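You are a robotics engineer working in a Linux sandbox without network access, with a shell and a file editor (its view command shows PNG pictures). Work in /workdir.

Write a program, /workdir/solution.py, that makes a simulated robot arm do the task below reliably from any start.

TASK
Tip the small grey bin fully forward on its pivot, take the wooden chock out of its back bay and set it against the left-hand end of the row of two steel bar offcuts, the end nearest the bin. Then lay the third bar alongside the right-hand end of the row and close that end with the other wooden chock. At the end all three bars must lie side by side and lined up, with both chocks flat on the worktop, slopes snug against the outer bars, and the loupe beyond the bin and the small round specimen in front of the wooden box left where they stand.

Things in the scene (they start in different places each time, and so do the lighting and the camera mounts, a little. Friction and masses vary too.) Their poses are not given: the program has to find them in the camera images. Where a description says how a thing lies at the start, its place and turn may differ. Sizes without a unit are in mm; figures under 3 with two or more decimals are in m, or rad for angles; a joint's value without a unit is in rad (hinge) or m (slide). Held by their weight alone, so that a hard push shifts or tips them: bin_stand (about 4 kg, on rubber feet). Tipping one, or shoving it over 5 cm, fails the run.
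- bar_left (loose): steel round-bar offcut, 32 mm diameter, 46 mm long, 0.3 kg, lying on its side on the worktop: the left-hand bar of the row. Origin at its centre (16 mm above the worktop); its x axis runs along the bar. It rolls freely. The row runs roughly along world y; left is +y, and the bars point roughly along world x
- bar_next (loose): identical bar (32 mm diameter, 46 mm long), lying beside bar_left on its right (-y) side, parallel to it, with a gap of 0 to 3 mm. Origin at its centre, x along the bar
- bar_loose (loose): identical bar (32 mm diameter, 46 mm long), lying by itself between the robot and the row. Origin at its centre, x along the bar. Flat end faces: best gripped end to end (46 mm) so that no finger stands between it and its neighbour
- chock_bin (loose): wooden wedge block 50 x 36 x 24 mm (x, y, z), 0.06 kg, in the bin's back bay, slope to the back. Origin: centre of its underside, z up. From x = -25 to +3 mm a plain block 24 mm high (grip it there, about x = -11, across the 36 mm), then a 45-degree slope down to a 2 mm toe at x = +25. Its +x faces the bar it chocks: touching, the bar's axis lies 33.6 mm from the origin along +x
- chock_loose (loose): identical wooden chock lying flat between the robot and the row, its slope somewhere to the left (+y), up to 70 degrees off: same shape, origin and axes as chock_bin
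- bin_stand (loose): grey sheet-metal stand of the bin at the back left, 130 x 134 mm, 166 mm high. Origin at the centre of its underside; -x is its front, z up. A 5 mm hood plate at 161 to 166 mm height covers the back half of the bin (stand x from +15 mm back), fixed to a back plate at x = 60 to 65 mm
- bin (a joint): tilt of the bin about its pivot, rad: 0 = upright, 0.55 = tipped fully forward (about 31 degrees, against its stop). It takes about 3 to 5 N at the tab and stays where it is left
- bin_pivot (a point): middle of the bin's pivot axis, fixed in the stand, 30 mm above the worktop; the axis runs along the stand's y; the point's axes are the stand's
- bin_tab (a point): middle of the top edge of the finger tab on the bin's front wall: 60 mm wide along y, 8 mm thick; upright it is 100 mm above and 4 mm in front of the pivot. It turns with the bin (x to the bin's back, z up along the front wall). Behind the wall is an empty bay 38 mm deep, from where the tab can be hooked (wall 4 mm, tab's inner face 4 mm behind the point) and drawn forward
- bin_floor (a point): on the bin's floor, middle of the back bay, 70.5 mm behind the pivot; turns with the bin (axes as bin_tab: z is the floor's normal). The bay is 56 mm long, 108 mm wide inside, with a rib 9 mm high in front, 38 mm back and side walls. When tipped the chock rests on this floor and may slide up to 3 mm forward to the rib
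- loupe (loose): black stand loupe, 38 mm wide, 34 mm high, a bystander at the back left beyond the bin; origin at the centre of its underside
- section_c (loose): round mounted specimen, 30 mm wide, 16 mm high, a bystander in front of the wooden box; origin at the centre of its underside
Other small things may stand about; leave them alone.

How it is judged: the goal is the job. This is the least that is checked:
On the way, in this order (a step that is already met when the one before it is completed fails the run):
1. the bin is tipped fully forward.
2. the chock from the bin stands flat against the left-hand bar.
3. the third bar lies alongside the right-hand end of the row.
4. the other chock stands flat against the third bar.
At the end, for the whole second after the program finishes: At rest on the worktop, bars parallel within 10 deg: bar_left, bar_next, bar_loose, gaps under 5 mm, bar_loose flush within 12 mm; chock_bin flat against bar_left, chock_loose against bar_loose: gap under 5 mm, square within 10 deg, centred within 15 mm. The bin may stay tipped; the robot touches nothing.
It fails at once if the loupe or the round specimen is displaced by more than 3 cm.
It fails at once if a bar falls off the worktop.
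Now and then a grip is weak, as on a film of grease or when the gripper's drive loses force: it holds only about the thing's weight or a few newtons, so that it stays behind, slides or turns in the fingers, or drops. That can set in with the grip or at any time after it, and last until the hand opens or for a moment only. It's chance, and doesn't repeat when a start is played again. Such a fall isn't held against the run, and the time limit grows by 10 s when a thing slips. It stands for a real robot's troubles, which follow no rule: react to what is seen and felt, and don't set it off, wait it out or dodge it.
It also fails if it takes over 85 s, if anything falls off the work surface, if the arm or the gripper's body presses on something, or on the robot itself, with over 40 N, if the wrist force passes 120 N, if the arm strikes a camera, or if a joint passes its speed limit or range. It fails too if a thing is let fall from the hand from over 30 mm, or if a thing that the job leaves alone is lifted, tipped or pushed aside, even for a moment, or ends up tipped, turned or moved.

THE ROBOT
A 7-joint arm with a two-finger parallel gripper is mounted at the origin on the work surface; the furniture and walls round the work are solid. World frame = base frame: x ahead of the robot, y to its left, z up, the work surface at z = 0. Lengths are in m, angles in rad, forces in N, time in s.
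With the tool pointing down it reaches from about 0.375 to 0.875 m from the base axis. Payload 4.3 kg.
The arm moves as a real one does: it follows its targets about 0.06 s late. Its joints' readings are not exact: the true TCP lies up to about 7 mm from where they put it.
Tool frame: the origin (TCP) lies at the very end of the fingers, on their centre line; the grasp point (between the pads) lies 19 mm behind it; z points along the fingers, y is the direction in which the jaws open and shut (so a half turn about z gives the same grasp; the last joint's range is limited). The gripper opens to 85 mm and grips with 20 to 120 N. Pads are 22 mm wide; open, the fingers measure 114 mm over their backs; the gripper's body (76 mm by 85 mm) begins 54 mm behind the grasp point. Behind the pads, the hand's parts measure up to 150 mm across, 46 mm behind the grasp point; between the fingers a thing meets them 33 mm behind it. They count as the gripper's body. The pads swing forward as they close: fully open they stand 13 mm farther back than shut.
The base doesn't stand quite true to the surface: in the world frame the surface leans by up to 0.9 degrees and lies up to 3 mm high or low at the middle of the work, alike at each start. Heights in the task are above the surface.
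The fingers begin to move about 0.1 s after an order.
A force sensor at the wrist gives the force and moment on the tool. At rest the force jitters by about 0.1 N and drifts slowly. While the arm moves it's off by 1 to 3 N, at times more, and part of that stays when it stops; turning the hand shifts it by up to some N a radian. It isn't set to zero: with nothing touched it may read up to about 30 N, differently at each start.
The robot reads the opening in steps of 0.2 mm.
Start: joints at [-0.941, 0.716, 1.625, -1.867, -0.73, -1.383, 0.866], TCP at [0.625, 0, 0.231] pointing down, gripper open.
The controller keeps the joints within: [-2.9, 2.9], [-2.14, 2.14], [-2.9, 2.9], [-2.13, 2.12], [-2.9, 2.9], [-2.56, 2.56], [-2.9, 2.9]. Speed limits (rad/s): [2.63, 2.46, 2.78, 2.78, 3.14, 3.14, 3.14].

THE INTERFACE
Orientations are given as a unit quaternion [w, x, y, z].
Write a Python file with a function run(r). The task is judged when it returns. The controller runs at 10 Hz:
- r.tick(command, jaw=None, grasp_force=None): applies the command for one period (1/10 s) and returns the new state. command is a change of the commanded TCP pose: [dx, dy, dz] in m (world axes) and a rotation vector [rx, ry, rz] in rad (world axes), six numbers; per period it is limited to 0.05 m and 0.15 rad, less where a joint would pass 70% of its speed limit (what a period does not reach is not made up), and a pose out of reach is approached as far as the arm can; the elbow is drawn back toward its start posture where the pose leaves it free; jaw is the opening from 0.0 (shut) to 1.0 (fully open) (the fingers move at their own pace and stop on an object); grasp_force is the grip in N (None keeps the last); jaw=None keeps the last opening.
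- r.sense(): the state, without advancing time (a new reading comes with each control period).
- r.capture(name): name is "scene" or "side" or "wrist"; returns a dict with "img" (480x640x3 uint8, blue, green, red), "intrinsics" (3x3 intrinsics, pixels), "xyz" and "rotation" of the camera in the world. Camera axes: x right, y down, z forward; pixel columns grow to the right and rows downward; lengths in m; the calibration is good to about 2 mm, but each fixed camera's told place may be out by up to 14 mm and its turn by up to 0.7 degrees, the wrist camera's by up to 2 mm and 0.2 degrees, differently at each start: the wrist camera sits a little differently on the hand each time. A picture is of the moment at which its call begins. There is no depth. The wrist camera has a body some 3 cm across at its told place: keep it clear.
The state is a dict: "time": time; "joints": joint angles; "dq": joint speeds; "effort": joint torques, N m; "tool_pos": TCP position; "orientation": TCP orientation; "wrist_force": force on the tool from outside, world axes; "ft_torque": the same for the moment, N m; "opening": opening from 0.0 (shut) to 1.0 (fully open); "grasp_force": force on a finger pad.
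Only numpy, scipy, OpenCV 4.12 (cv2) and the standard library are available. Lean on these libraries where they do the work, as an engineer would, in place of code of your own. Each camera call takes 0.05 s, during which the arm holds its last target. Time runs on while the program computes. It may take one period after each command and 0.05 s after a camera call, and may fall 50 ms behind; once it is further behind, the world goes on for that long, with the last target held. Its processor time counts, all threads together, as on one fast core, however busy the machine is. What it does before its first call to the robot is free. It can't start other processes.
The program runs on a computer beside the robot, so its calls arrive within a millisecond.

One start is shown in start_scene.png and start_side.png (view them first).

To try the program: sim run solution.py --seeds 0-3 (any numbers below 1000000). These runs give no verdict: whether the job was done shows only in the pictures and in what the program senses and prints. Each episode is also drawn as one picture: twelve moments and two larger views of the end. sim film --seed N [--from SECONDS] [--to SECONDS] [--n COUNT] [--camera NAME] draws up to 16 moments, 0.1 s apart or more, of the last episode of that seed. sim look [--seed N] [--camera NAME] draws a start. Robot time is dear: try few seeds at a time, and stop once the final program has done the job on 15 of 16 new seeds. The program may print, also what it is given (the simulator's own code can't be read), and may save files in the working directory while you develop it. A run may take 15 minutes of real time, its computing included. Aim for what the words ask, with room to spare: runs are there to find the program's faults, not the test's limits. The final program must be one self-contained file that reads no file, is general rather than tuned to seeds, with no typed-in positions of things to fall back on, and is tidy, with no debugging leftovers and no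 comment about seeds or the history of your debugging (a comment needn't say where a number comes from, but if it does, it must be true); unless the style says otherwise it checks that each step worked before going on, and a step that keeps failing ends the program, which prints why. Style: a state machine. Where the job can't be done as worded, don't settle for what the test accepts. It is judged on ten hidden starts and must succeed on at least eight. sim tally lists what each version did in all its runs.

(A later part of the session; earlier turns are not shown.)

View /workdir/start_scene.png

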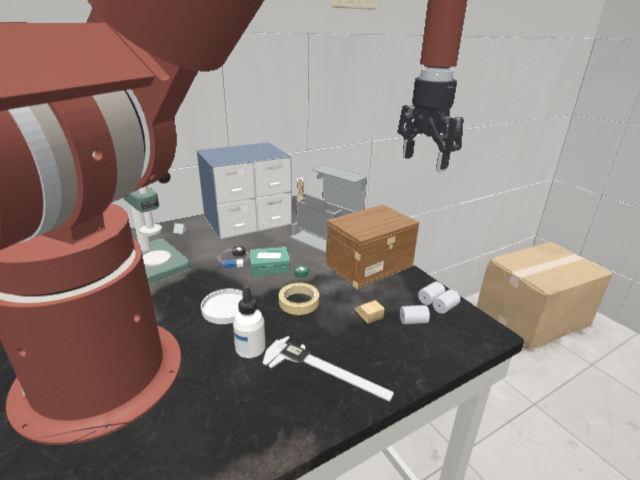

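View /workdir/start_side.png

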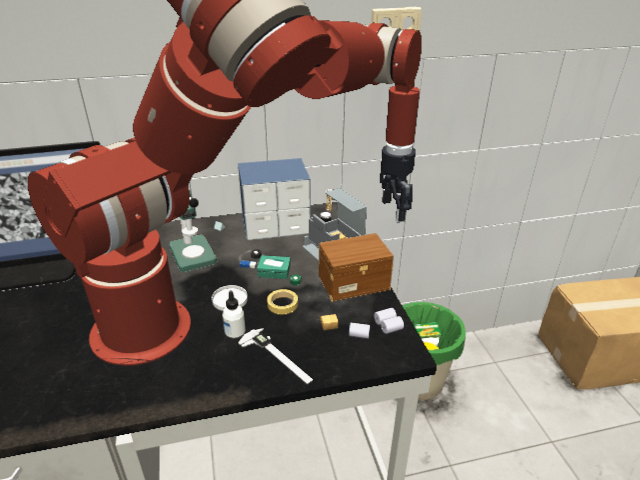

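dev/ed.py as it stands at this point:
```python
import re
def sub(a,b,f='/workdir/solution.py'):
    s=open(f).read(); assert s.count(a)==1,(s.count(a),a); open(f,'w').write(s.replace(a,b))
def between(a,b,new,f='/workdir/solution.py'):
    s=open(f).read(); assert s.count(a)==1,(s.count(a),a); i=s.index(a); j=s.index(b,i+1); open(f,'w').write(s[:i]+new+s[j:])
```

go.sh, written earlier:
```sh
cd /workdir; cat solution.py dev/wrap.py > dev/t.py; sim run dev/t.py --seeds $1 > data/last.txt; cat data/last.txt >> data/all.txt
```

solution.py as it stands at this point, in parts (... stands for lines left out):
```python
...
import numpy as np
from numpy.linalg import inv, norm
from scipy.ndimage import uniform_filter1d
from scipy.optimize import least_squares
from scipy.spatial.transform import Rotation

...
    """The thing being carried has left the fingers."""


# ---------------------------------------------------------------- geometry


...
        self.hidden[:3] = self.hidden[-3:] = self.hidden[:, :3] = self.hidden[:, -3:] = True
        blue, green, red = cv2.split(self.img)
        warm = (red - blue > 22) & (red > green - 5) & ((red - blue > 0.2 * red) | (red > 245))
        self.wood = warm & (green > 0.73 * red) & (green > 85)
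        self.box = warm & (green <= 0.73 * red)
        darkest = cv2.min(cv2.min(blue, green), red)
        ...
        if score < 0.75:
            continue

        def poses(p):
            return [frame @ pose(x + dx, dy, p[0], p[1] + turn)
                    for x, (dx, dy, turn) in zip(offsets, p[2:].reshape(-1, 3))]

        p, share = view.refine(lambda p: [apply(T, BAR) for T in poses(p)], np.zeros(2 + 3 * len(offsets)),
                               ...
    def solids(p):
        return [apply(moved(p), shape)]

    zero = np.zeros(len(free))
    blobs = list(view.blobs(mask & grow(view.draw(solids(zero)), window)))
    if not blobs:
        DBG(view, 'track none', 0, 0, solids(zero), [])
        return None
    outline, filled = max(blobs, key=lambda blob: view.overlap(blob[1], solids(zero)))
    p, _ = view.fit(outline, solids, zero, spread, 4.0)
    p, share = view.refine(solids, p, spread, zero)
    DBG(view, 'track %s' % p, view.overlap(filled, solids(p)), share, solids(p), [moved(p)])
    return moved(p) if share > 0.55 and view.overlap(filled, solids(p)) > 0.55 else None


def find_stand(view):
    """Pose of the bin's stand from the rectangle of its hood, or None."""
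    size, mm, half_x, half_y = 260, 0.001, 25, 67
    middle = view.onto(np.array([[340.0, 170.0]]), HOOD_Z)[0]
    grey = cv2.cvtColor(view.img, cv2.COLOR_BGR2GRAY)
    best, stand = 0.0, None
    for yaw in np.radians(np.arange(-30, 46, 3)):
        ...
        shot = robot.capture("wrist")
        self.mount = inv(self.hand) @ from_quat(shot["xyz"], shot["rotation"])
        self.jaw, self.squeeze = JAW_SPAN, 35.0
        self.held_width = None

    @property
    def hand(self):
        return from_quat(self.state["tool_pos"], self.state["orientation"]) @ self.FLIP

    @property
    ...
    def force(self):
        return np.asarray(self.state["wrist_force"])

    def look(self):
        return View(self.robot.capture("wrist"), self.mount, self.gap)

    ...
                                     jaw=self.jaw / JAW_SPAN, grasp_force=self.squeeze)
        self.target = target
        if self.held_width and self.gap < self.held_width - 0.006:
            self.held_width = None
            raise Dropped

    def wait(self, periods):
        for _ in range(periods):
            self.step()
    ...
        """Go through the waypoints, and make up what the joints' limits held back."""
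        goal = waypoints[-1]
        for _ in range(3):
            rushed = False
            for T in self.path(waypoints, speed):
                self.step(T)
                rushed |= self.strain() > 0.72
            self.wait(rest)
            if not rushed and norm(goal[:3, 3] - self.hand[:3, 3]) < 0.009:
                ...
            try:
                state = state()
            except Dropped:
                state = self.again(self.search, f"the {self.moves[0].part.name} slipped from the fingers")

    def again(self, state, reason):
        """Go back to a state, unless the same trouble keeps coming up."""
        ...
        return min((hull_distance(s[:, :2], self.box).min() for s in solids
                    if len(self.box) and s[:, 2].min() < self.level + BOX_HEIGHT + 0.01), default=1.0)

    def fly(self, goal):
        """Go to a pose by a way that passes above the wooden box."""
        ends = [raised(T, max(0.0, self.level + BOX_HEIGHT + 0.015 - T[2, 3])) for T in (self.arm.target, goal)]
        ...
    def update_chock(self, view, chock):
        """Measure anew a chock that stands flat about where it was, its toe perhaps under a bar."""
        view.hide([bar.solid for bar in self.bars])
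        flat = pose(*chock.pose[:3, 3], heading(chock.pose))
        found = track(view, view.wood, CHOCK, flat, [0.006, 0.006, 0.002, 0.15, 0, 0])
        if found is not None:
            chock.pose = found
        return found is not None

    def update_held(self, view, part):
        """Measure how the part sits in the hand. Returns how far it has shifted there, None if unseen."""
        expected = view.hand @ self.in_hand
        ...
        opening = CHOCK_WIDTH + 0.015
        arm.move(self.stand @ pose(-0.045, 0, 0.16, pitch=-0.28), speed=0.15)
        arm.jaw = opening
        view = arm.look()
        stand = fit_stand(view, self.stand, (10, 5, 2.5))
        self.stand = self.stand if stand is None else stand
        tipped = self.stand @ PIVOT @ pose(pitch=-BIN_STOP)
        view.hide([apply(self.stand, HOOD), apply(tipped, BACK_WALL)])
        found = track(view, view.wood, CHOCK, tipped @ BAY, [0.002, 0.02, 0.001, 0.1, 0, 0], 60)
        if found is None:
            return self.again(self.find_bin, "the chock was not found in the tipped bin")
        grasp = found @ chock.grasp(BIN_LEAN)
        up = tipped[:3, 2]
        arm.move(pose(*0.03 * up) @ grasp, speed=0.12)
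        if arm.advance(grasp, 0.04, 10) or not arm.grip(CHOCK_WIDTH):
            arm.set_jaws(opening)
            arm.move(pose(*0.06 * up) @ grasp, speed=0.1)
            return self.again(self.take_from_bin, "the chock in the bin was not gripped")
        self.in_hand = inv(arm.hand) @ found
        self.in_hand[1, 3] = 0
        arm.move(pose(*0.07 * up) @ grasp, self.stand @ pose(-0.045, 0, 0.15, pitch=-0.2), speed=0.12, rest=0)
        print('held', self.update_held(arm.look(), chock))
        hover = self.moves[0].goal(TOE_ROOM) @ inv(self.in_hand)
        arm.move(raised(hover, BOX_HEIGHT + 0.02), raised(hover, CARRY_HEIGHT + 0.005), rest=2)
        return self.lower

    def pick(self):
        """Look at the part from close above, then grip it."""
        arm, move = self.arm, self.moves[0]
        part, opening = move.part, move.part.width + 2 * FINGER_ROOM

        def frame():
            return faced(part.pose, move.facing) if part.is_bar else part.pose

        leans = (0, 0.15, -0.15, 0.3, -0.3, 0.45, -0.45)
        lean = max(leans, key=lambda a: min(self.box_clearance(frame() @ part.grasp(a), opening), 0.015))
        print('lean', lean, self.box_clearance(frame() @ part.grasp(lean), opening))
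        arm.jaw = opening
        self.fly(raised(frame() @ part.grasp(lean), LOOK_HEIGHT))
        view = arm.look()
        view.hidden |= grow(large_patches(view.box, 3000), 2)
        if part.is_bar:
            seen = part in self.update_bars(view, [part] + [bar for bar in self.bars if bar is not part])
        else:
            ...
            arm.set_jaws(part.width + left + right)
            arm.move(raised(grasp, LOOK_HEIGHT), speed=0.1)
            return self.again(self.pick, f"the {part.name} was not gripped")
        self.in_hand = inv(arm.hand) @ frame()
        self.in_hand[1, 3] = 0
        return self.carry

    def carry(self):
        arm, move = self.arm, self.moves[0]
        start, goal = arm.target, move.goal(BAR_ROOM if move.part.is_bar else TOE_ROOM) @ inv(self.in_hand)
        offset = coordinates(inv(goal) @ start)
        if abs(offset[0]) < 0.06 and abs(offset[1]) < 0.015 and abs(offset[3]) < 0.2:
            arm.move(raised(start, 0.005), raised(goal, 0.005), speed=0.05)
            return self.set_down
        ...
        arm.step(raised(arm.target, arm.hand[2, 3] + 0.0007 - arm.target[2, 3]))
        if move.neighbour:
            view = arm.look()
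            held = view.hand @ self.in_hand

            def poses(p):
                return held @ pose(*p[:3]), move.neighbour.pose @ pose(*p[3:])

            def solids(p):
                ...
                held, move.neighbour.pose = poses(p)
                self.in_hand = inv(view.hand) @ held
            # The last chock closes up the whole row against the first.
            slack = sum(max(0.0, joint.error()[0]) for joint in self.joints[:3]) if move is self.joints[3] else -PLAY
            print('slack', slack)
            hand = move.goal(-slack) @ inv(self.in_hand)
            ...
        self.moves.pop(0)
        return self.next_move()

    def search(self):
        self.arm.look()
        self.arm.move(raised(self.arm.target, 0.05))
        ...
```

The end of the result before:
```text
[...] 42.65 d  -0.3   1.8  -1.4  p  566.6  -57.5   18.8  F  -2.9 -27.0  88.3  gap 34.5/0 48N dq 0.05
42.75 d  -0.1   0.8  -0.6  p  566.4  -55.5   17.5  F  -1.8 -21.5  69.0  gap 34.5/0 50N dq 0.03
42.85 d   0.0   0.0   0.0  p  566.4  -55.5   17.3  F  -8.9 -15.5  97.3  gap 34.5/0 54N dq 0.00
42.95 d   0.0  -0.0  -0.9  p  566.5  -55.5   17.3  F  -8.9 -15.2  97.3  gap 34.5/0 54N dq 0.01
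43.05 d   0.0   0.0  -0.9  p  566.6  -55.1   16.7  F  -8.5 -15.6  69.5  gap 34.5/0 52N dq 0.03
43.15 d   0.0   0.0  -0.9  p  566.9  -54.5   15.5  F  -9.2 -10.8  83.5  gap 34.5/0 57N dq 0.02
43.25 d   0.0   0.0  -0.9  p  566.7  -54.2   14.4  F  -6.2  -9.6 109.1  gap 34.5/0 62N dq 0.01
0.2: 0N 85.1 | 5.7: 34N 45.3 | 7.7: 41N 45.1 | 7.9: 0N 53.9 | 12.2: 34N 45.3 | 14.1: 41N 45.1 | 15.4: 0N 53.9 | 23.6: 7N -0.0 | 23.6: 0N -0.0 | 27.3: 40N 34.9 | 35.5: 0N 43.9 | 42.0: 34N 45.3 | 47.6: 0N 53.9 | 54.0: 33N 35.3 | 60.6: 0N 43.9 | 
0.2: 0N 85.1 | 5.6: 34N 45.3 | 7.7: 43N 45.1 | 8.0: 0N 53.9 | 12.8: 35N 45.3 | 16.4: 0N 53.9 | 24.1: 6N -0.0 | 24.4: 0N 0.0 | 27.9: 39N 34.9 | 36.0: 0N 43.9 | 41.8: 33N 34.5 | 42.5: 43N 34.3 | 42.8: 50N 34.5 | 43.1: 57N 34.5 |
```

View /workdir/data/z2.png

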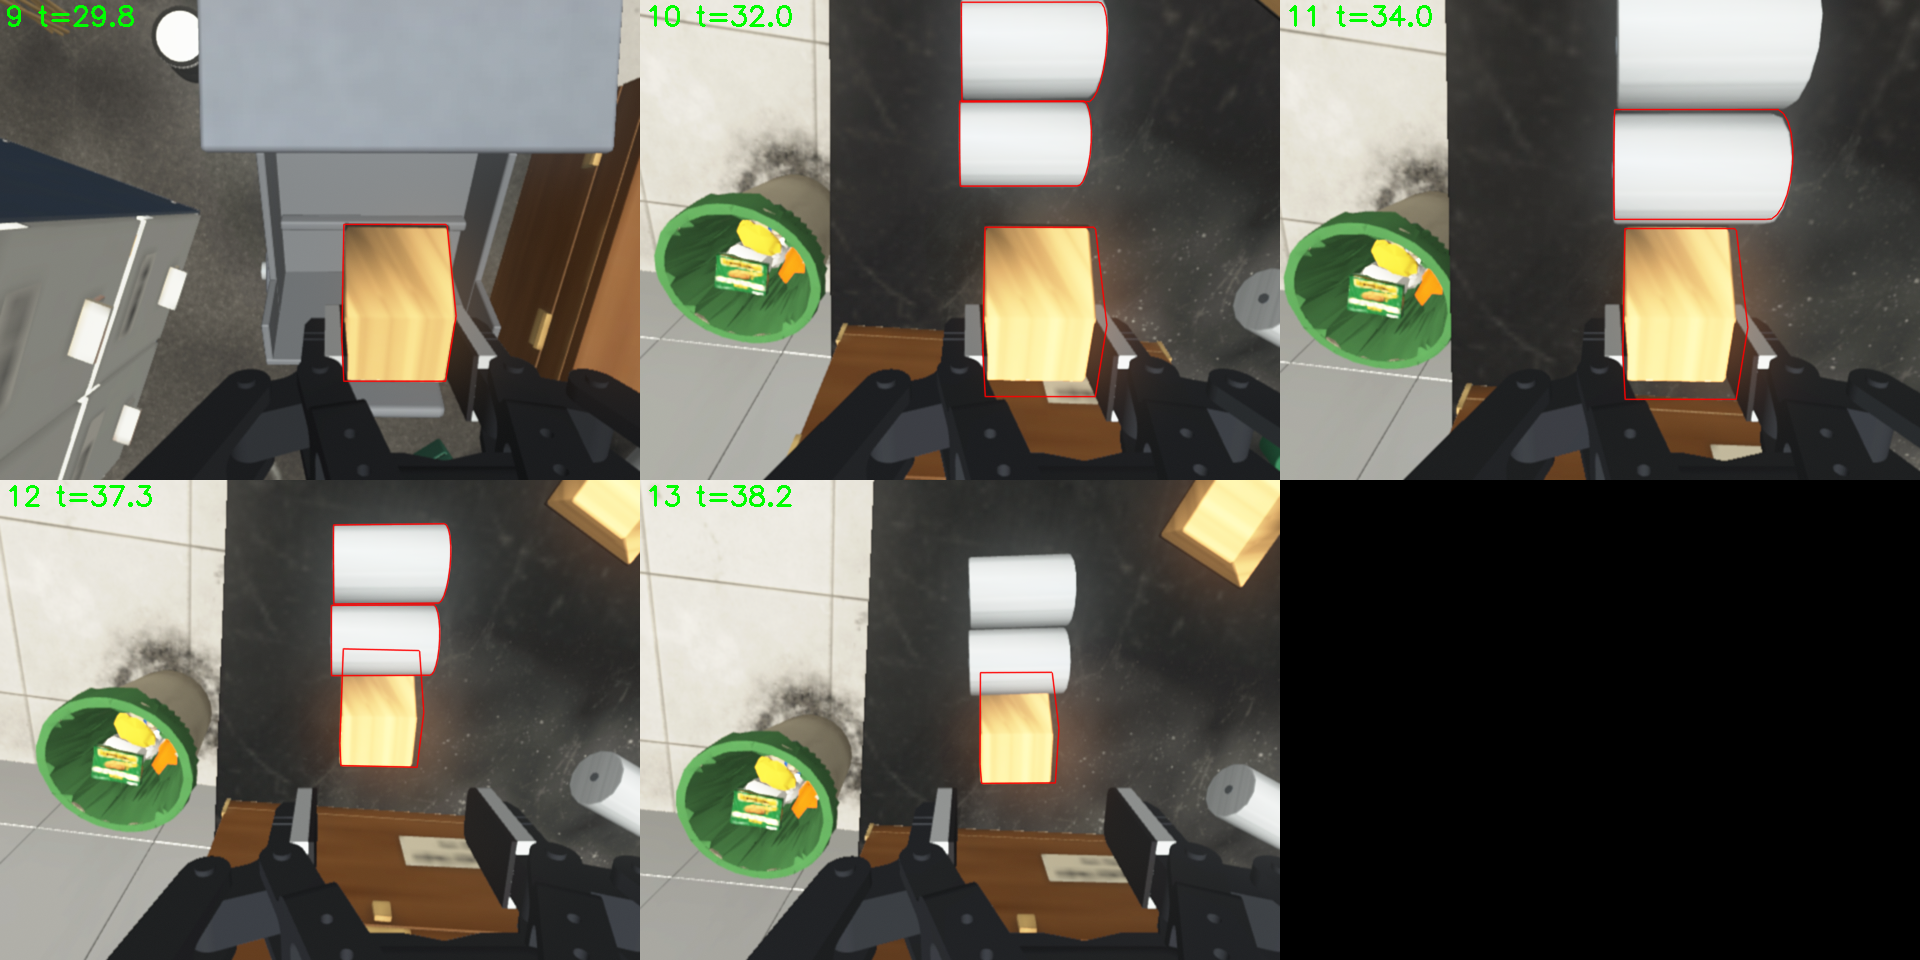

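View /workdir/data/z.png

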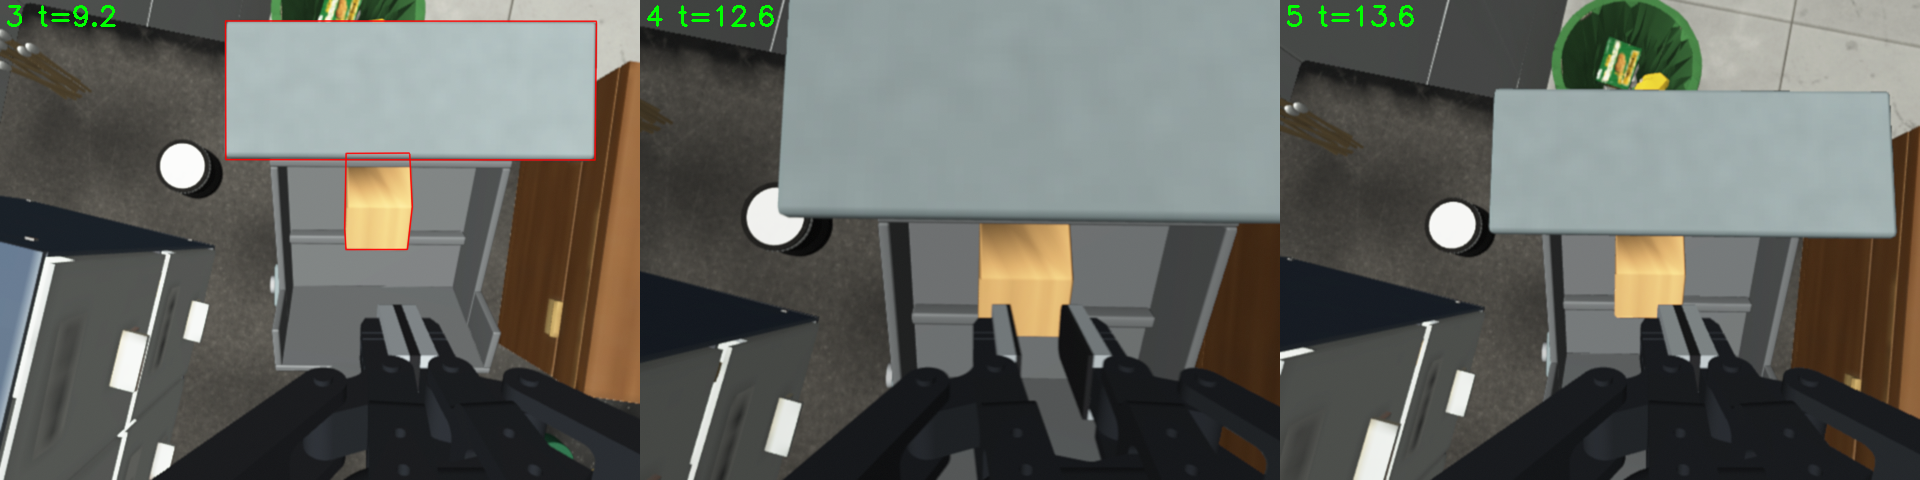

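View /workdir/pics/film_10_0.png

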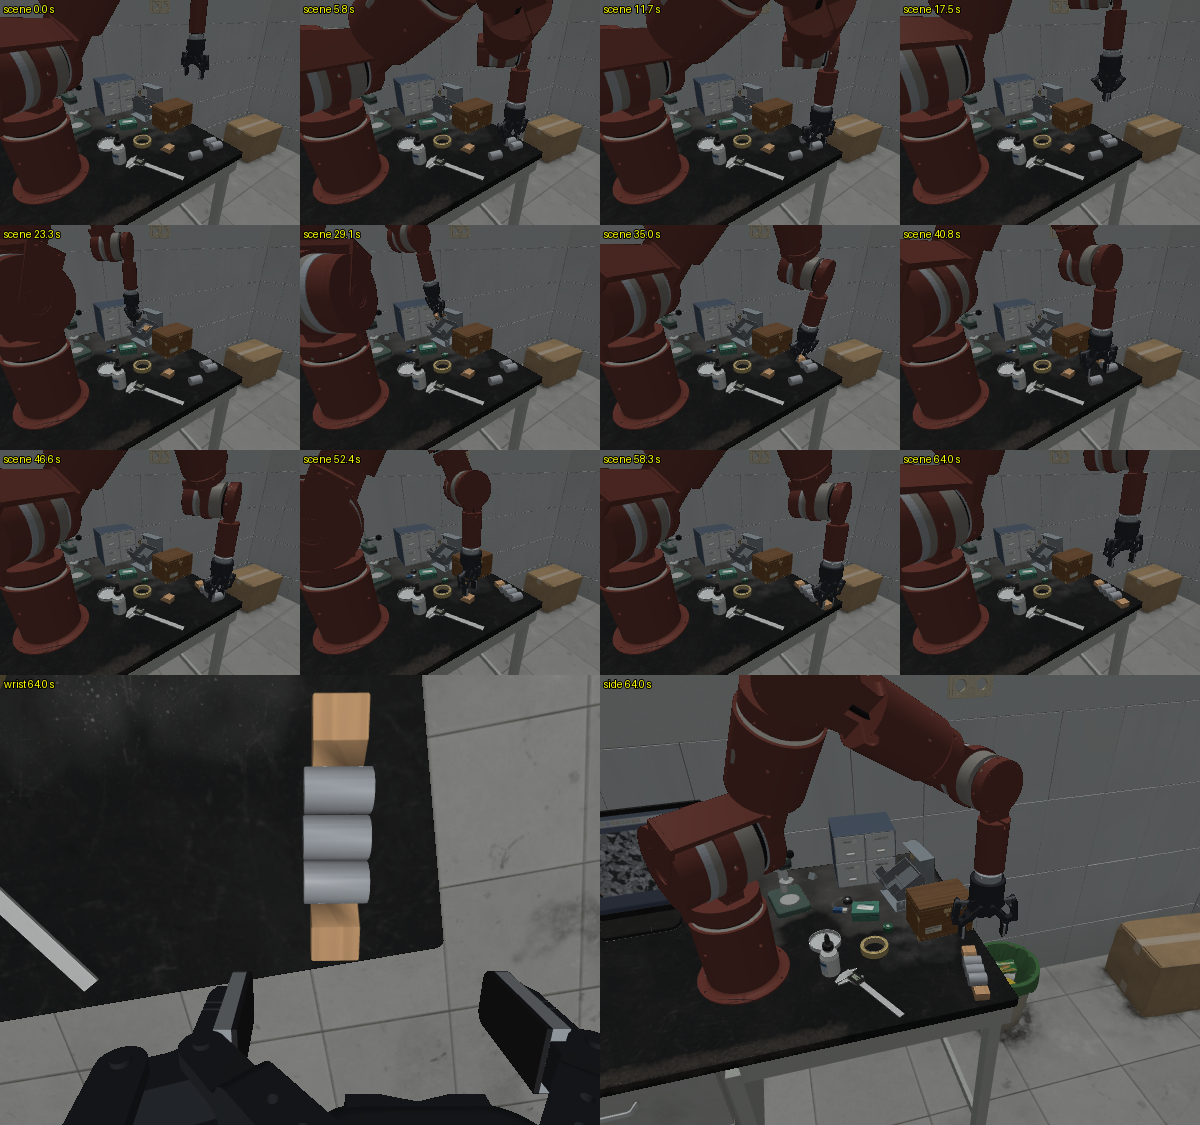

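```bash
cd /workdir; cat > dev/e3.py <<'E'
from ed import *
sub("self.wood = warm & (green > 0.73 * red) & (green > 85)","self.wood = warm & (green > 0.73 * red) & (green > 85) & ((green < 0.9 * red) | (red > 235))")
between("    zero = np.zeros(len(free))","def find_stand",'''    zero = np.zeros(len(free))
    blobs = list(view.blobs(mask & grow(view.draw(solids(zero)), window)))
    if not blobs:
        DBG(view, 'track none', 0, 0, solids(zero), [])
        return None
    outline, filled = max(blobs, key=lambda blob: view.overlap(blob[1], solids(zero)))
    best = (0.4, None)
    for start in (zero, view.fit(outline, solids, zero, spread, 4.0)[0]):
        p, share = view.refine(solids, start, spread, zero)
        score = share * view.overlap(filled, solids(p))
        DBG(view, 'track %s' % p, view.overlap(filled, solids(p)), share, solids(p), [moved(p)])
        if score > best[0]:
            best = (score, moved(p))
    return best[1]


''')
sub('''# ---------------------------------------------------------------- geometry''','''class Bumped(Exception):
    """The hand has run into something during a free move."""


# ---------------------------------------------------------------- geometry''')
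sub('''            rushed = False
            for T in self.path(waypoints, speed):
                self.step(T)
''','''            rushed, rest_force = False, self.force
            for T in self.path(waypoints, speed):
                before = self.hand
                self.step(T)
                if norm(self.force - rest_force) > 30 and norm(self.force - self.idle_force) > 30:
                    self.step(before)
                    raise Bumped
''')
sub("        self.held_width = None\n\n    @property\n    def hand","        self.held_width = None\n        self.idle_force = self.force\n\n    @property\n    def hand")
sub('''    def look(self):''','''    @property
    def grip_is_weak(self):
        return self.state["grasp_force"] < 0.5 * self.squeeze

    def look(self):''')
sub('''                state = self.again(self.search, f"the {self.moves[0].part.name} slipped from the fingers")
''','''                self.moves[0].part.pose = self.arm.hand @ self.in_hand
                state = self.again(self.search, f"the {self.moves[0].part.name} slipped from the fingers")
            except Bumped:
                state = self.again(self.back_off, "the hand ran into something")
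''')
sub('''        flat = pose(*chock.pose[:3, 3], heading(chock.pose))
''','''        flat = pose(*chock.pose[:2, 3], self.level + BOX_HEIGHT * self.on_box(chock), heading(chock.pose))
''')
sub('''    def fly(self, goal):''','''    def on_box(self, part):
        return part.pose[2, 3] > self.level + BOX_HEIGHT / 2

    def over_bin(self):
        return self.stand is not None and distance(self.arm.hand, self.stand @ PIVOT) < 0.075

    def fly(self, goal):''')
between("        found = track(view, view.wood, CHOCK, tipped @ BAY","    def pick",'''        found = track(view, view.wood, CHOCK, tipped @ BAY, [0.002, 0.02, 0.001, 0.1, 0, 0], 60)
        if found is None:
            return self.again(self.find_bin, "the chock was not found in the tipped bin")
        grasp = found @ chock.grasp(BIN_LEAN)
        up = tipped[:3, 2]
        arm.move(pose(*0.03 * up) @ grasp, speed=0.12)
        if not arm.advance(grasp, 0.04, 10) and arm.grip(CHOCK_WIDTH):
            self.take(found)
            arm.move(pose(*0.025 * up) @ grasp, speed=0.1, rest=0)
            if not arm.grip_is_weak:
                return self.bring_from_bin
            arm.advance(pose(*0.002 * up) @ grasp, 0.04, 4)
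        arm.set_jaws(opening)
        return self.again(self.take_from_bin, "the chock in the bin was not gripped firmly")

    def bring_from_bin(self):
        """Out under the hood, then low over the wooden box to the row."""
        arm = self.arm
        up = (self.stand @ pose(pitch=-BIN_STOP))[:3, 2]
        arm.move(pose(*0.045 * up) @ arm.target, self.stand @ pose(-0.045, 0, 0.15, pitch=-0.2), speed=0.12, rest=0)
        print('held', self.update_held(arm.look(), self.chocks[0]))
        hover = self.moves[0].goal(TOE_ROOM) @ inv(self.in_hand)
        arm.move(raised(hover, BOX_HEIGHT + 0.02), raised(hover, CARRY_HEIGHT + 0.005), rest=2)
        return self.lower

''')
sub('''    def update_held(self''','''    def take(self, part_pose):
        """Note how a part sits in the jaws, which have centred it as they closed."""
        self.in_hand = inv(self.arm.hand) @ part_pose
        self.in_hand[1, 3] = 0

    def update_held(self''')
between("        leans = (0, 0.15","        view = arm.look()\n        view.hidden",'''        def room(lean):
            places = [move.goal(TOE_ROOM)] + ([] if self.on_box(part) else [frame()])
            return min(0.012, *(self.box_clearance(T @ part.grasp(lean), opening) for T in places))

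        lean = max((0, 0.15, -0.15, 0.3, -0.3, 0.45, -0.45), key=room)
        print('lean', lean, room(lean))
        arm.jaw = opening
        self.fly(raised(frame() @ part.grasp(lean), LOOK_HEIGHT))
''')
sub("        view.hidden |= grow(large_patches(view.box, 3000), 2)\n","        if not self.on_box(part):\n            view.hidden |= grow(large_patches(view.box, 3000), 2)\n")
sub('''        self.in_hand = inv(arm.hand) @ frame()
        self.in_hand[1, 3] = 0
''','''        self.take(frame())
''')
between("        if abs(offset[0]) < 0.06","    def lower",'''        if abs(offset[0]) < 0.06 and abs(offset[1]) < 0.015 and abs(offset[2]) < 0.02 and abs(offset[3]) < 0.2:
            arm.move(raised(start, 0.005), raised(goal, start[2, 3] + 0.005 - goal[2, 3]), speed=0.05)
            return self.set_down
        arm.move(raised(start, CARRY_HEIGHT), speed=0.15, rest=0)
        shift = self.update_held(arm.look(), move.part)
        print('held', shift)
        if arm.grip_is_weak or (shift or 0) > 0.007:
            return self.again(self.put_back, f"the {move.part.name} is slipping")
        if self.on_box(move.part):
            way = [raised(goal, BOX_HEIGHT + 0.02)]
        elif self.box_clearance(start, arm.gap) < 0.04:
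            away = start[:2, 3] - self.box[norm(self.box - start[:2, 3], axis=1).argmin()]
            way = [pose(*0.04 * away / norm(away)) @ arm.target]
        else:
            way = []
        arm.move(*way, raised(goal, CARRY_HEIGHT), speed=0.22, rest=2)
        return self.lower

    def put_back(self):
        """Lower a slipping part to where it was taken, to grip it afresh."""
        arm, part = self.arm, self.moves[0].part
        height = apply(arm.target @ self.in_hand, part.shape)[:, 2].min() - part.pose[2, 3]
        arm.advance(raised(arm.target, 0.008 - height), 0.05, 4)
        arm.advance(raised(arm.target, -0.009), 0.012, 4, ramp=0.1)
        arm.set_jaws(part.width + 2 * FINGER_ROOM)
        return self.pick

''')
sub('''            def poses(p):
                return held @ pose(*p[:3]), move.neighbour.pose @ pose(*p[3:])
''','''            level = pose(*held[:2, 3], move.neighbour.pose[2, 3], heading(held))

            def poses(p):
                return level @ pose(*p[:3]), move.neighbour.pose @ pose(*p[3:])
''')
sub("            held = view.hand @ self.in_hand\n\n","            held = view.hand @ self.in_hand\n")
sub("slack = sum(max(0.0, joint.error()[0]) for joint in self.joints[:3]) if","slack = sum(max(0.0, joint.error()[0] - 0.0003) for joint in self.joints[:3]) if")
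between("    def search(self):","def DBG",'''    def back_off(self):
        """After a knock: rise clear, then go on with what is held or look for it again."""
        self.arm.move(self.arm.target @ pose(z=0.035), speed=0.08)
        if not self.moves:
            return self.inspect
        if self.arm.held_width:
            return self.bring_from_bin if self.over_bin() else self.lower
        return self.find_bin if self.moves[0].part.pose is None else self.search

    def search(self):
        """Find a part that was lost, from above where it was last known and then from farther off."""
        arm, part = self.arm, self.moves[0].part
        if part is self.chocks[0] and self.over_bin():
            return self.take_from_bin
        arm.move(raised(arm.target, max(0.0, BOX_HEIGHT + 0.02 - arm.target[2, 3])), speed=0.2, rest=0)
        arm.jaw = JAW_SPAN
        above = pose(*part.pose[:2, 3], 0.24, heading(arm.target)) @ pose(-0.03)
        for spot in (above, ROW_SURVEY, pose(-0.04, 0.15) @ ROW_SURVEY):
            arm.move(spot)
            if self.find_lost(arm.look(), part):
                if self.moves[0] in self.joints:
                    self.moves[:0] = [joint for joint in self.joints[:self.joints.index(self.moves[0])]
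                                      if not joint.done(0.008)]
                return self.pick
        raise Failure(f"the {part.name} was not found lying flat where it could be gripped")

    def find_lost(self, view, part):
        """Look for the part, and measure the bars anew, since its fall may have moved them."""
        found = find_bars(view, self.level)
        costs = [[min(distance(bar.pose, T), 0.1) * (0.2 if bar is part else 1) for T in found] for bar in self.bars]
        matched = []
        for i, j in zip(*linear_sum_assignment(costs)):
            if len(found) >= 3 or distance(self.bars[i].pose, found[j]) < 0.02:
                self.bars[i].pose = found[j]
                matched.append(self.bars[i])
        if part.is_bar:
            return part in matched
        other = self.chocks[part is self.chocks[0]]
        view.hide([bar.solid for bar in self.bars])
        for level in (self.level, self.level + BOX_HEIGHT):
            for T in find_chocks(view, level):
                if other.pose is None or distance(T, other.pose) > 0.025:
                    part.pose = T
                    return True
        return False

    def inspect(self):
        """Look over the finished row, and mend whatever is out of place."""
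        reason = "the finished row was not fully seen"
        self.arm.jaw = JAW_SPAN
        self.fly(faced(self.bars[1].pose, 1) @ pose(-0.035, 0, 0.15 + 0.02 * self.troubles[reason]))
        view = self.arm.look()
        if len(self.update_bars(view, self.bars)) < 3 or not all(self.update_chock(view, c) for c in self.chocks):
            return self.again(self.inspect, reason)
        print('FINAL', [np.round(np.array(j.error()) * 1000, 1) for j in self.joints])
        self.moves = [joint for joint in self.joints if not joint.done(0.008)]
        if not self.moves and all(joint.done(0.003) for joint in self.joints):
            print("Done: gaps of", ", ".join(f"{max(0, j.error()[0]) * 1000:.1f}" for j in self.joints), "mm.")
            return None
        if self.joints[3] not in self.moves:
            self.moves.append(self.joints[3])
        return self.again(self.pick, "the row is not closed")


''')
sub("import least_squares","import least_squares, linear_sum_assignment")
E
cd dev; python3 e3.py; cd ..; bash dev/go.sh 1-4; grep -v -E "^ +[0-9]+ (bars|track|stand|chock)" data/last.txt
```

```text
seed 1: ran (65.53 s, 0.28 s of it while the program computed)
  peaks (forces smoothed over 0.04 s; joint_speed as a share of its limit): {'wrist_N': 64.99, 'joint_speed': 0.66}
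  printed:
    TAG 06011
      0.1 s  survey
    shift -0.03
      1.3 s  pick
    lean 0 0.012
    free [np.float64(0.05663552901179716), np.float64(0.977)]
      5.9 s  carry
      7.1 s  set_down
    touch True -0.0042561260595416865 [ 0.5714 -0.1406  0.0003 -1.4209 -0.0017 -0.0028]
      9.3 s  check
    check [ -0.5394   1.3799 -20.5303]
      9.3 s  pick
    lean 0 0.012
    free [np.float64(0.06042441015985447), np.float64(0.977)]
     13.1 s  carry
     14.3 s  set_down
    touch True -0.004327134414248559 [ 0.5678 -0.1054 -0.0009 -1.4343 -0.0018 -0.0027]
           5 pair [-0.0003  0.0017  0.0004 -0.0001 -0.0004  0.0012] 0 0.99 [ 0.57   -0.1048 -0.001  -1.4338  0.    ] [ 0.5742 -0.1407 -0.0002  1.7091  0.    ]
    slack -0.0005
     17.7 s  check
    check [ 1.924   0.3217 -6.5216]
     17.7 s  find_bin
     19.7 s  tip_bin
    tilt 0.5397446872043852 True [11.6484  1.7584  2.3736]
     24.3 s  take_from_bin
     28.8 s  bring_from_bin
    held 0.00239507529901132
     32.2 s  lower
    held 0.002990584673189017
     33.4 s  set_down
    touch True -0.007121617030337184 [ 0.5659 -0.0636 -0.0008 -1.4438 -0.0007 -0.0002]
           11 pair [ 0.0008  0.0002 -0.0006 -0.0009  0.0008 -0.0007] 0 0.82 [ 0.5664 -0.0643 -0.0003 -1.4437  0.    ] [ 0.5707 -0.11   -0.0004  1.6978  0.    ]
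    slack -0.0005
     37.6 s  check
    check [  1.6725  -0.0368 -16.9596]
     37.6 s  pick
    lean 0 0.012
    free [np.float64(0.041807373343871766), np.float64(0.098821438242888)]
     43.2 s  carry
    held 0.0008452988826423112
     45.6 s  lower
    held 0.005252167689281352
     46.6 s  set_down
    touch True -0.012293038237638138 [ 0.5766 -0.1836 -0.006   1.7092 -0.0001 -0.0001]
           16 pair [ 0.0015  0.0016 -0.0007  0.0001  0.0003  0.    ] 0 0.82 [ 0.5747 -0.1822 -0.0003  1.7099  0.    ] [ 0.5708 -0.1468  0.0004  1.7092  0.    ]
    slack -0.0005
     50.8 s  check
    check [0.4601 0.3893 2.6451]
     50.8 s  pick
    lean 0 0.012
    free [np.float64(0.005305656387470523), np.float64(0.006277976814952461)]
     55.8 s  carry
    held 0.002573040707001787
     57.7 s  lower
    held 0.0006941929208261218
     58.8 s  set_down
    touch True -0.007004227541057614 [ 0.5812 -0.2223 -0.0004  1.7075 -0.0001 -0.0005]
           21 pair [0.0008 0.0002 0.     0.0002 0.0002 0.    ] 0 0.92 [ 0.581  -0.2216  0.0006  1.7079  0.    ] [ 0.5744 -0.1767  0.0006  1.7074  0.    ]
    slack 0.0033464291858617996
     63.4 s  check
    check [ 1.3812 -0.9527  3.4798]
     63.4 s  inspect
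    FINAL [array([ 0.8,  0.2, -0.7]), array([ 0.8,  0.5, -1.3]), array([0.1, 0.1, 0.6]), array([ 0.9, -0.8,  1.6])]
    Done: gaps of 0.8, 0.8, 0.1, 0.9 mm.
seed 2: ran (72.51 s, 0.21 s of it while the program computed)
  peaks (forces smoothed over 0.04 s; joint_speed as a share of its limit): {'wrist_N': 67.44, 'joint_speed': 0.63}
  printed:
    TAG 03327
      0.1 s  survey
    shift 0.0
      1.3 s  find_bin
      3.9 s  tip_bin
    tilt 0.5269057224117812 True [12.2234 -0.4956  1.6857]
      8.2 s  take_from_bin
     12.7 s  bring_from_bin
    held 0.002354014140376977
     16.2 s  lower
    held 0.003029556960658074
     17.4 s  set_down
    touch True -0.008101932189306917 [ 0.5659 -0.1043 -0.0009 -1.732  -0.0007 -0.0002]
           6 pair [ 0.0006  0.0001 -0.0018 -0.0001  0.0008 -0.0013] 0 0.75 [ 0.5662 -0.1047 -0.0006 -1.7319  0.    ] [ 0.5576 -0.1494 -0.0001  1.4094  0.    ]
    slack -0.0005
     21.7 s  check
    check [  3.0731   0.6782 -20.4786]
             the bin's chock is not in its place; trying again
     21.7 s  pick
    lean 0 0.012
    free [np.float64(0.982), np.float64(0.982)]
     24.8 s  carry
     25.5 s  set_down
    touch True -0.004592287809034257 [ 0.5634 -0.1067 -0.0026 -1.7136 -0.0011 -0.0019]
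           9 pair [ 0.0008  0.0004 -0.0023 -0.0012  0.0003 -0.0016] 0 0.72 [ 0.5637 -0.1076 -0.001  -1.7134  0.    ] [ 0.557  -0.153  -0.0003  1.4279  0.    ]
    slack -0.0005
     29.5 s  check
    check [ 4.1973 -0.6943 21.1778]
             the bin's chock is not in its place; trying again
     29.5 s  pick
    lean 0 0.012
    free [np.float64(0.982), np.float64(0.982)]
     32.3 s  carry
     33.0 s  set_down
    touch True -0.004786140544287625 [ 0.564  -0.1061 -0.0024 -1.726  -0.0007 -0.0011]
           12 pair [ 0.001   0.0005  0.0001 -0.002  -0.0003 -0.0001] 0 0.81 [ 0.5647 -0.1074 -0.0006 -1.7257  0.    ] [ 0.5567 -0.1541 -0.0008  1.4161  0.    ]
    slack -0.0005
     37.1 s  check
    check [2.9127 0.4747 3.9583]
     37.1 s  pick
    lean 0 0.012
    free [np.float64(0.05086901859979794), np.float64(0.06342670467149561)]
     42.8 s  carry
    held 0.001593515671558759
     44.9 s  lower
    held 0.0004762798612319474
     46.0 s  set_down
    touch True -0.00903698738898084 [ 0.5445 -0.2246 -0.0021  1.3956 -0.0003  0.0005]
           17 pair [ 0.0007  0.0006 -0.0002 -0.0009 -0.0007 -0.0014] 0 0.94 [ 0.5443 -0.2237  0.0007  1.3961  0.    ] [ 0.5515 -0.1891 -0.0005  1.3955  0.    ]
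    slack -0.0005
     49.7 s  check
    check [ 0.8833 -0.9296 -1.2359]
     49.7 s  pick
    lean 0 0.012
    free [np.float64(0.982), np.float64(0.982)]
     53.4 s  carry
    held 0.0013233710063499824
     55.3 s  lower
    held 0.0008549554867981506
     56.4 s  set_down
    touch True -0.006828679957043823 [ 0.5389 -0.2643  0.0001  1.397  -0.0003 -0.0003]
           22 pair [ 0.0002  0.0002 -0.0001 -0.0003 -0.0003 -0.0006] 0 0.96 [ 0.5387 -0.2641  0.0008  1.3978  0.    ] [ 0.5467 -0.2199  0.0002  1.3969  0.    ]
    slack 0.006509423312698581
     61.1 s  check
    check [ 3.4966 -1.6279  2.613 ]
             the loose chock is not in its place; trying again
     61.1 s  pick
    lean 0 0.012
    free [np.float64(0.16544613321434917), np.float64(0.982)]
     63.9 s  carry
     64.6 s  set_down
    touch True -0.004468026916997398 [ 0.5381 -0.2539 -0.0003  1.3938  0.      0.0029]
           25 pair [-0.0007  0.0005 -0.0005 -0.0005 -0.0008 -0.0009] 0 0.86 [ 0.5384 -0.2547  0.0001  1.3941  0.    ] [ 0.5488 -0.2085 -0.0003  1.3957  0.    ]
    slack 0.006293354715151935
     69.1 s  check
    check [ 1.868  -0.5674 -1.677 ]
     69.1 s  inspect
             the finished row was not fully seen; trying again
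     69.8 s  inspect
             the finished row was not fully seen; trying again
     70.3 s  inspect
             the finished row was not fully seen; trying again
     70.7 s  inspect
    Stopped: the finished row was not fully seen.
seed 3: ran (78.77 s, 0.37 s of it while the program computed)
  peaks (forces smoothed over 0.04 s; joint_speed as a share of its limit): {'wrist_N': 109.34, 'joint_speed': 0.62}
  printed:
    TAG 04544
      0.1 s  survey
    shift 0.0
      1.3 s  find_bin
      3.8 s  tip_bin
    tilt 0.5431185355378014 True [ 8.1256 -3.6445 13.7134]
      8.5 s  take_from_bin
     12.9 s  bring_from_bin
    held 0.0013716616330715545
     16.4 s  lower
    held 0.0027157393164531558
     17.5 s  set_down
    touch True -0.007148603735774511 [ 0.5563 -0.0987  0.0006 -1.5514 -0.0008 -0.0001]
           6 pair [ 0.0006  0.0001 -0.0008 -0.0009  0.0008 -0.0009] 0 0.73 [ 0.5566 -0.0991  0.0009 -1.5513  0.    ] [ 0.5561 -0.1453  0.0009  1.5901  0.    ]
    slack -0.0005
     21.8 s  check
    check [ 1.254   0.0421 -8.312 ]
     21.8 s  pick
    lean 0 0.012
    free [np.float64(0.053360072499645715), np.float64(0.977)]
     27.0 s  carry
    held 0.010173467042240057
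             the third bar is slipping; trying again
     27.6 s  put_back
     29.4 s  pick
    lean 0 0.012
    free [np.float64(0.05192682700913916), np.float64(0.977)]
     32.7 s  carry
    held 0.0014338386216743882
     34.7 s  lower
    held 0.003613177131365474
     35.7 s  set_down
    touch True -0.008585827809940137 [ 0.5536 -0.2172 -0.0011  1.5817 -0.0001 -0.0002]
           13 pair [0.0012 0.001  0.0008 0.0003 0.0006 0.0013] 0 0.91 [ 0.5526 -0.216   0.0024  1.5826  0.    ] [ 0.5522 -0.1799  0.0028  1.5818  0.    ]
    slack -0.0005
     39.5 s  check
    check [0.9528 0.1706 3.2207]
     39.5 s  pick
    lean 0 0.012
    free [np.float64(0.045444360401279485), np.float64(0.09219911334740395)]
     45.6 s  carry
    held 0.02301749196866621
             the loose chock is slipping; trying again
     46.2 s  put_back
     48.3 s  pick
    lean 0 0.012
    free [np.float64(0.044356311009722385), np.float64(0.09413374095699169)]
     51.8 s  carry
             the loose chock slipped from the fingers; trying again
     52.2 s  search
     53.8 s  pick
    lean 0 0.012
    free [np.float64(0.09894139504076367), np.float64(0.057878965417519204)]
     59.3 s  carry
    held 0.0009616068602009576
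     61.5 s  lower
    held 0.00043737359368682064
     62.5 s  set_down
    touch True -0.007878688614014404 [ 0.5535 -0.2564  0.0007  1.5841 -0.0001 -0.0003]
           22 pair [ 0.0007  0.0002 -0.0008  0.0001 -0.0003 -0.0013] 0 0.84 [ 0.5533 -0.2556  0.0017  1.5847  0.    ] [ 0.5529 -0.2105  0.0013  1.584   0.    ]
    slack 0.0014425414456864967
     67.0 s  check
    check [ 1.6706 -1.0279 -1.7001]
     67.0 s  inspect
    FINAL [array([ 0.6,  2.2, -1.4]), array([0.4, 0.4, 1.3]), array([ 0.1,  0.2, -2.4]), array([ 5.1, -1.2, -9. ])]
             the row is not closed; trying again
     67.7 s  pick
    lean 0 0.012
    free [np.float64(0.1688598705683738), np.float64(0.06256127078498054)]
     71.0 s  carry
     71.8 s  set_down
    touch True -0.01035267691341649 [ 0.5535 -0.2534 -0.005   1.5789 -0.0001 -0.0017]
           26 pair [-0.0003  0.0009  0.0004  0.0004 -0.0006  0.001 ] 0 0.81 [ 0.5526 -0.2538  0.0013  1.5793  0.    ] [ 0.5525 -0.2069  0.0018  1.5795  0.    ]
    slack 0.0004199770535860159
     76.5 s  check
    check [ 0.8579  0.0729 -3.9403]
     76.5 s  inspect
    FINAL [array([0.6, 2.1, 0.3]), array([ 0.5,  0.4, -0.2]), array([-0.1,  0.2,  0.2]), array([ 0.5,  0.1, -4.4])]
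    Done: gaps of 0.6, 0.5, 0.0, 0.5 mm.
seed 4: ran (63.96 s, 0.11 s of it while the program computed)
  peaks (forces smoothed over 0.04 s; joint_speed as a share of its limit): {'wrist_N': 60.26, 'joint_speed': 0.68}
  printed:
    TAG 05060
      0.1 s  survey
    shift 0.004
      1.3 s  pick
    lean 0 0.012
    free [np.float64(0.977), np.float64(0.977)]
      5.4 s  carry
      6.2 s  set_down
    touch True -0.0053255531144424505 [ 0.6087 -0.1548 -0.0037  1.4089  0.0008 -0.0009]
      8.6 s  check
    check [-0.2712  0.412   2.3233]
      8.6 s  pick
    lean 0 0.012
    free [np.float64(0.977), np.float64(0.977)]
     11.8 s  carry
     12.6 s  set_down
    touch True -0.004864689801326462 [ 0.6021 -0.1897 -0.002   1.4062 -0.0007 -0.0003]
           5 pair [-0.0001  0.0012  0.0013 -0.0003 -0.0011  0.0006] 0 0.83 [ 0.6011 -0.1896 -0.0011  1.4064  0.    ] [ 0.609  -0.1539 -0.0017  1.4059  0.    ]
    slack -0.0005
     16.1 s  check
    check [1.8316 0.6065 7.4068]
     16.1 s  find_bin
     18.3 s  tip_bin
    tilt 0.5452633050748809 True [12.1875  0.3961  4.1858]
     22.9 s  take_from_bin
     27.3 s  bring_from_bin
    held 0.0018842275119622858
     30.9 s  lower
    held 0.0028808715998088793
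     32.1 s  set_down
    touch True -0.008033115960915365 [ 0.6201 -0.1052 -0.0027 -1.7375 -0.0006 -0.    ]
           11 pair [ 0.0004  0.0001 -0.0018 -0.0014  0.0012 -0.0023] 0 0.73 [ 0.6203 -0.1056 -0.0024 -1.737   0.    ] [ 0.6107 -0.1515 -0.003   1.4041  0.    ]
    slack -0.0005
     36.5 s  check
    check [  1.5436  -0.1818 -13.797 ]
     36.5 s  pick
    lean 0 0.012
    free [np.float64(0.977), np.float64(0.10159897126747072)]
     42.9 s  carry
    held 0.002836545597869224
     45.0 s  lower
    held 0.001289625736394204
     46.0 s  set_down
    touch True -0.010083311879994769 [ 0.5972 -0.2217 -0.0051  1.4051  0.001   0.0009]
           16 pair [ 0.0009  0.0005 -0.0004 -0.0002 -0.0002 -0.0009] 0 0.96 [ 0.597  -0.2207 -0.0015  1.4058  0.    ] [ 0.6031 -0.1856 -0.0019  1.4107  0.    ]
    slack -0.0005
     49.9 s  check
    check [ 0.1355 -0.3933  2.4923]
     49.9 s  pick
    lean 0 0.012
    free [np.float64(0.004873236438613388), np.float64(0.006464275830509309)]
     54.6 s  carry
    held 0.0011268174723048194
     56.4 s  lower
    held 0.001611907571687762
     57.5 s  set_down
    touch True -0.007431650656786184 [ 0.5903 -0.2603 -0.0024  1.396   0.0011  0.0005]
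           21 pair [ 0.0008  0.0003 -0.0007  0.0004 -0.0004 -0.0004] 0 0.83 [ 0.5903 -0.2595 -0.0017  1.3963  0.    ] [ 0.5982 -0.2151 -0.0014  1.4015  0.    ]
    slack 0.0011551223737063174
     61.8 s  check
    check [ 1.5943  0.1115 -8.5279]
     61.8 s  inspect
    FINAL [array([ 0.2,  0.2, -0.5]), array([ 0.6, -0.2,  1.8]), array([-0.6, -0.9, -3.1]), array([2.6, 0. , 0.2])]
    Done: gaps of 0.2, 0.6, 0.0, 2.6 mm.
seed 1 drawn, picture: /workdir/pics/film_14_1.png
seed 2 drawn, picture: /workdir/pics/film_14_2.png
seed 3 drawn, picture: /workdir/pics/film_14_3.png
seed 4 drawn, picture: /workdir/pics/film_14_4.png
4 run
```

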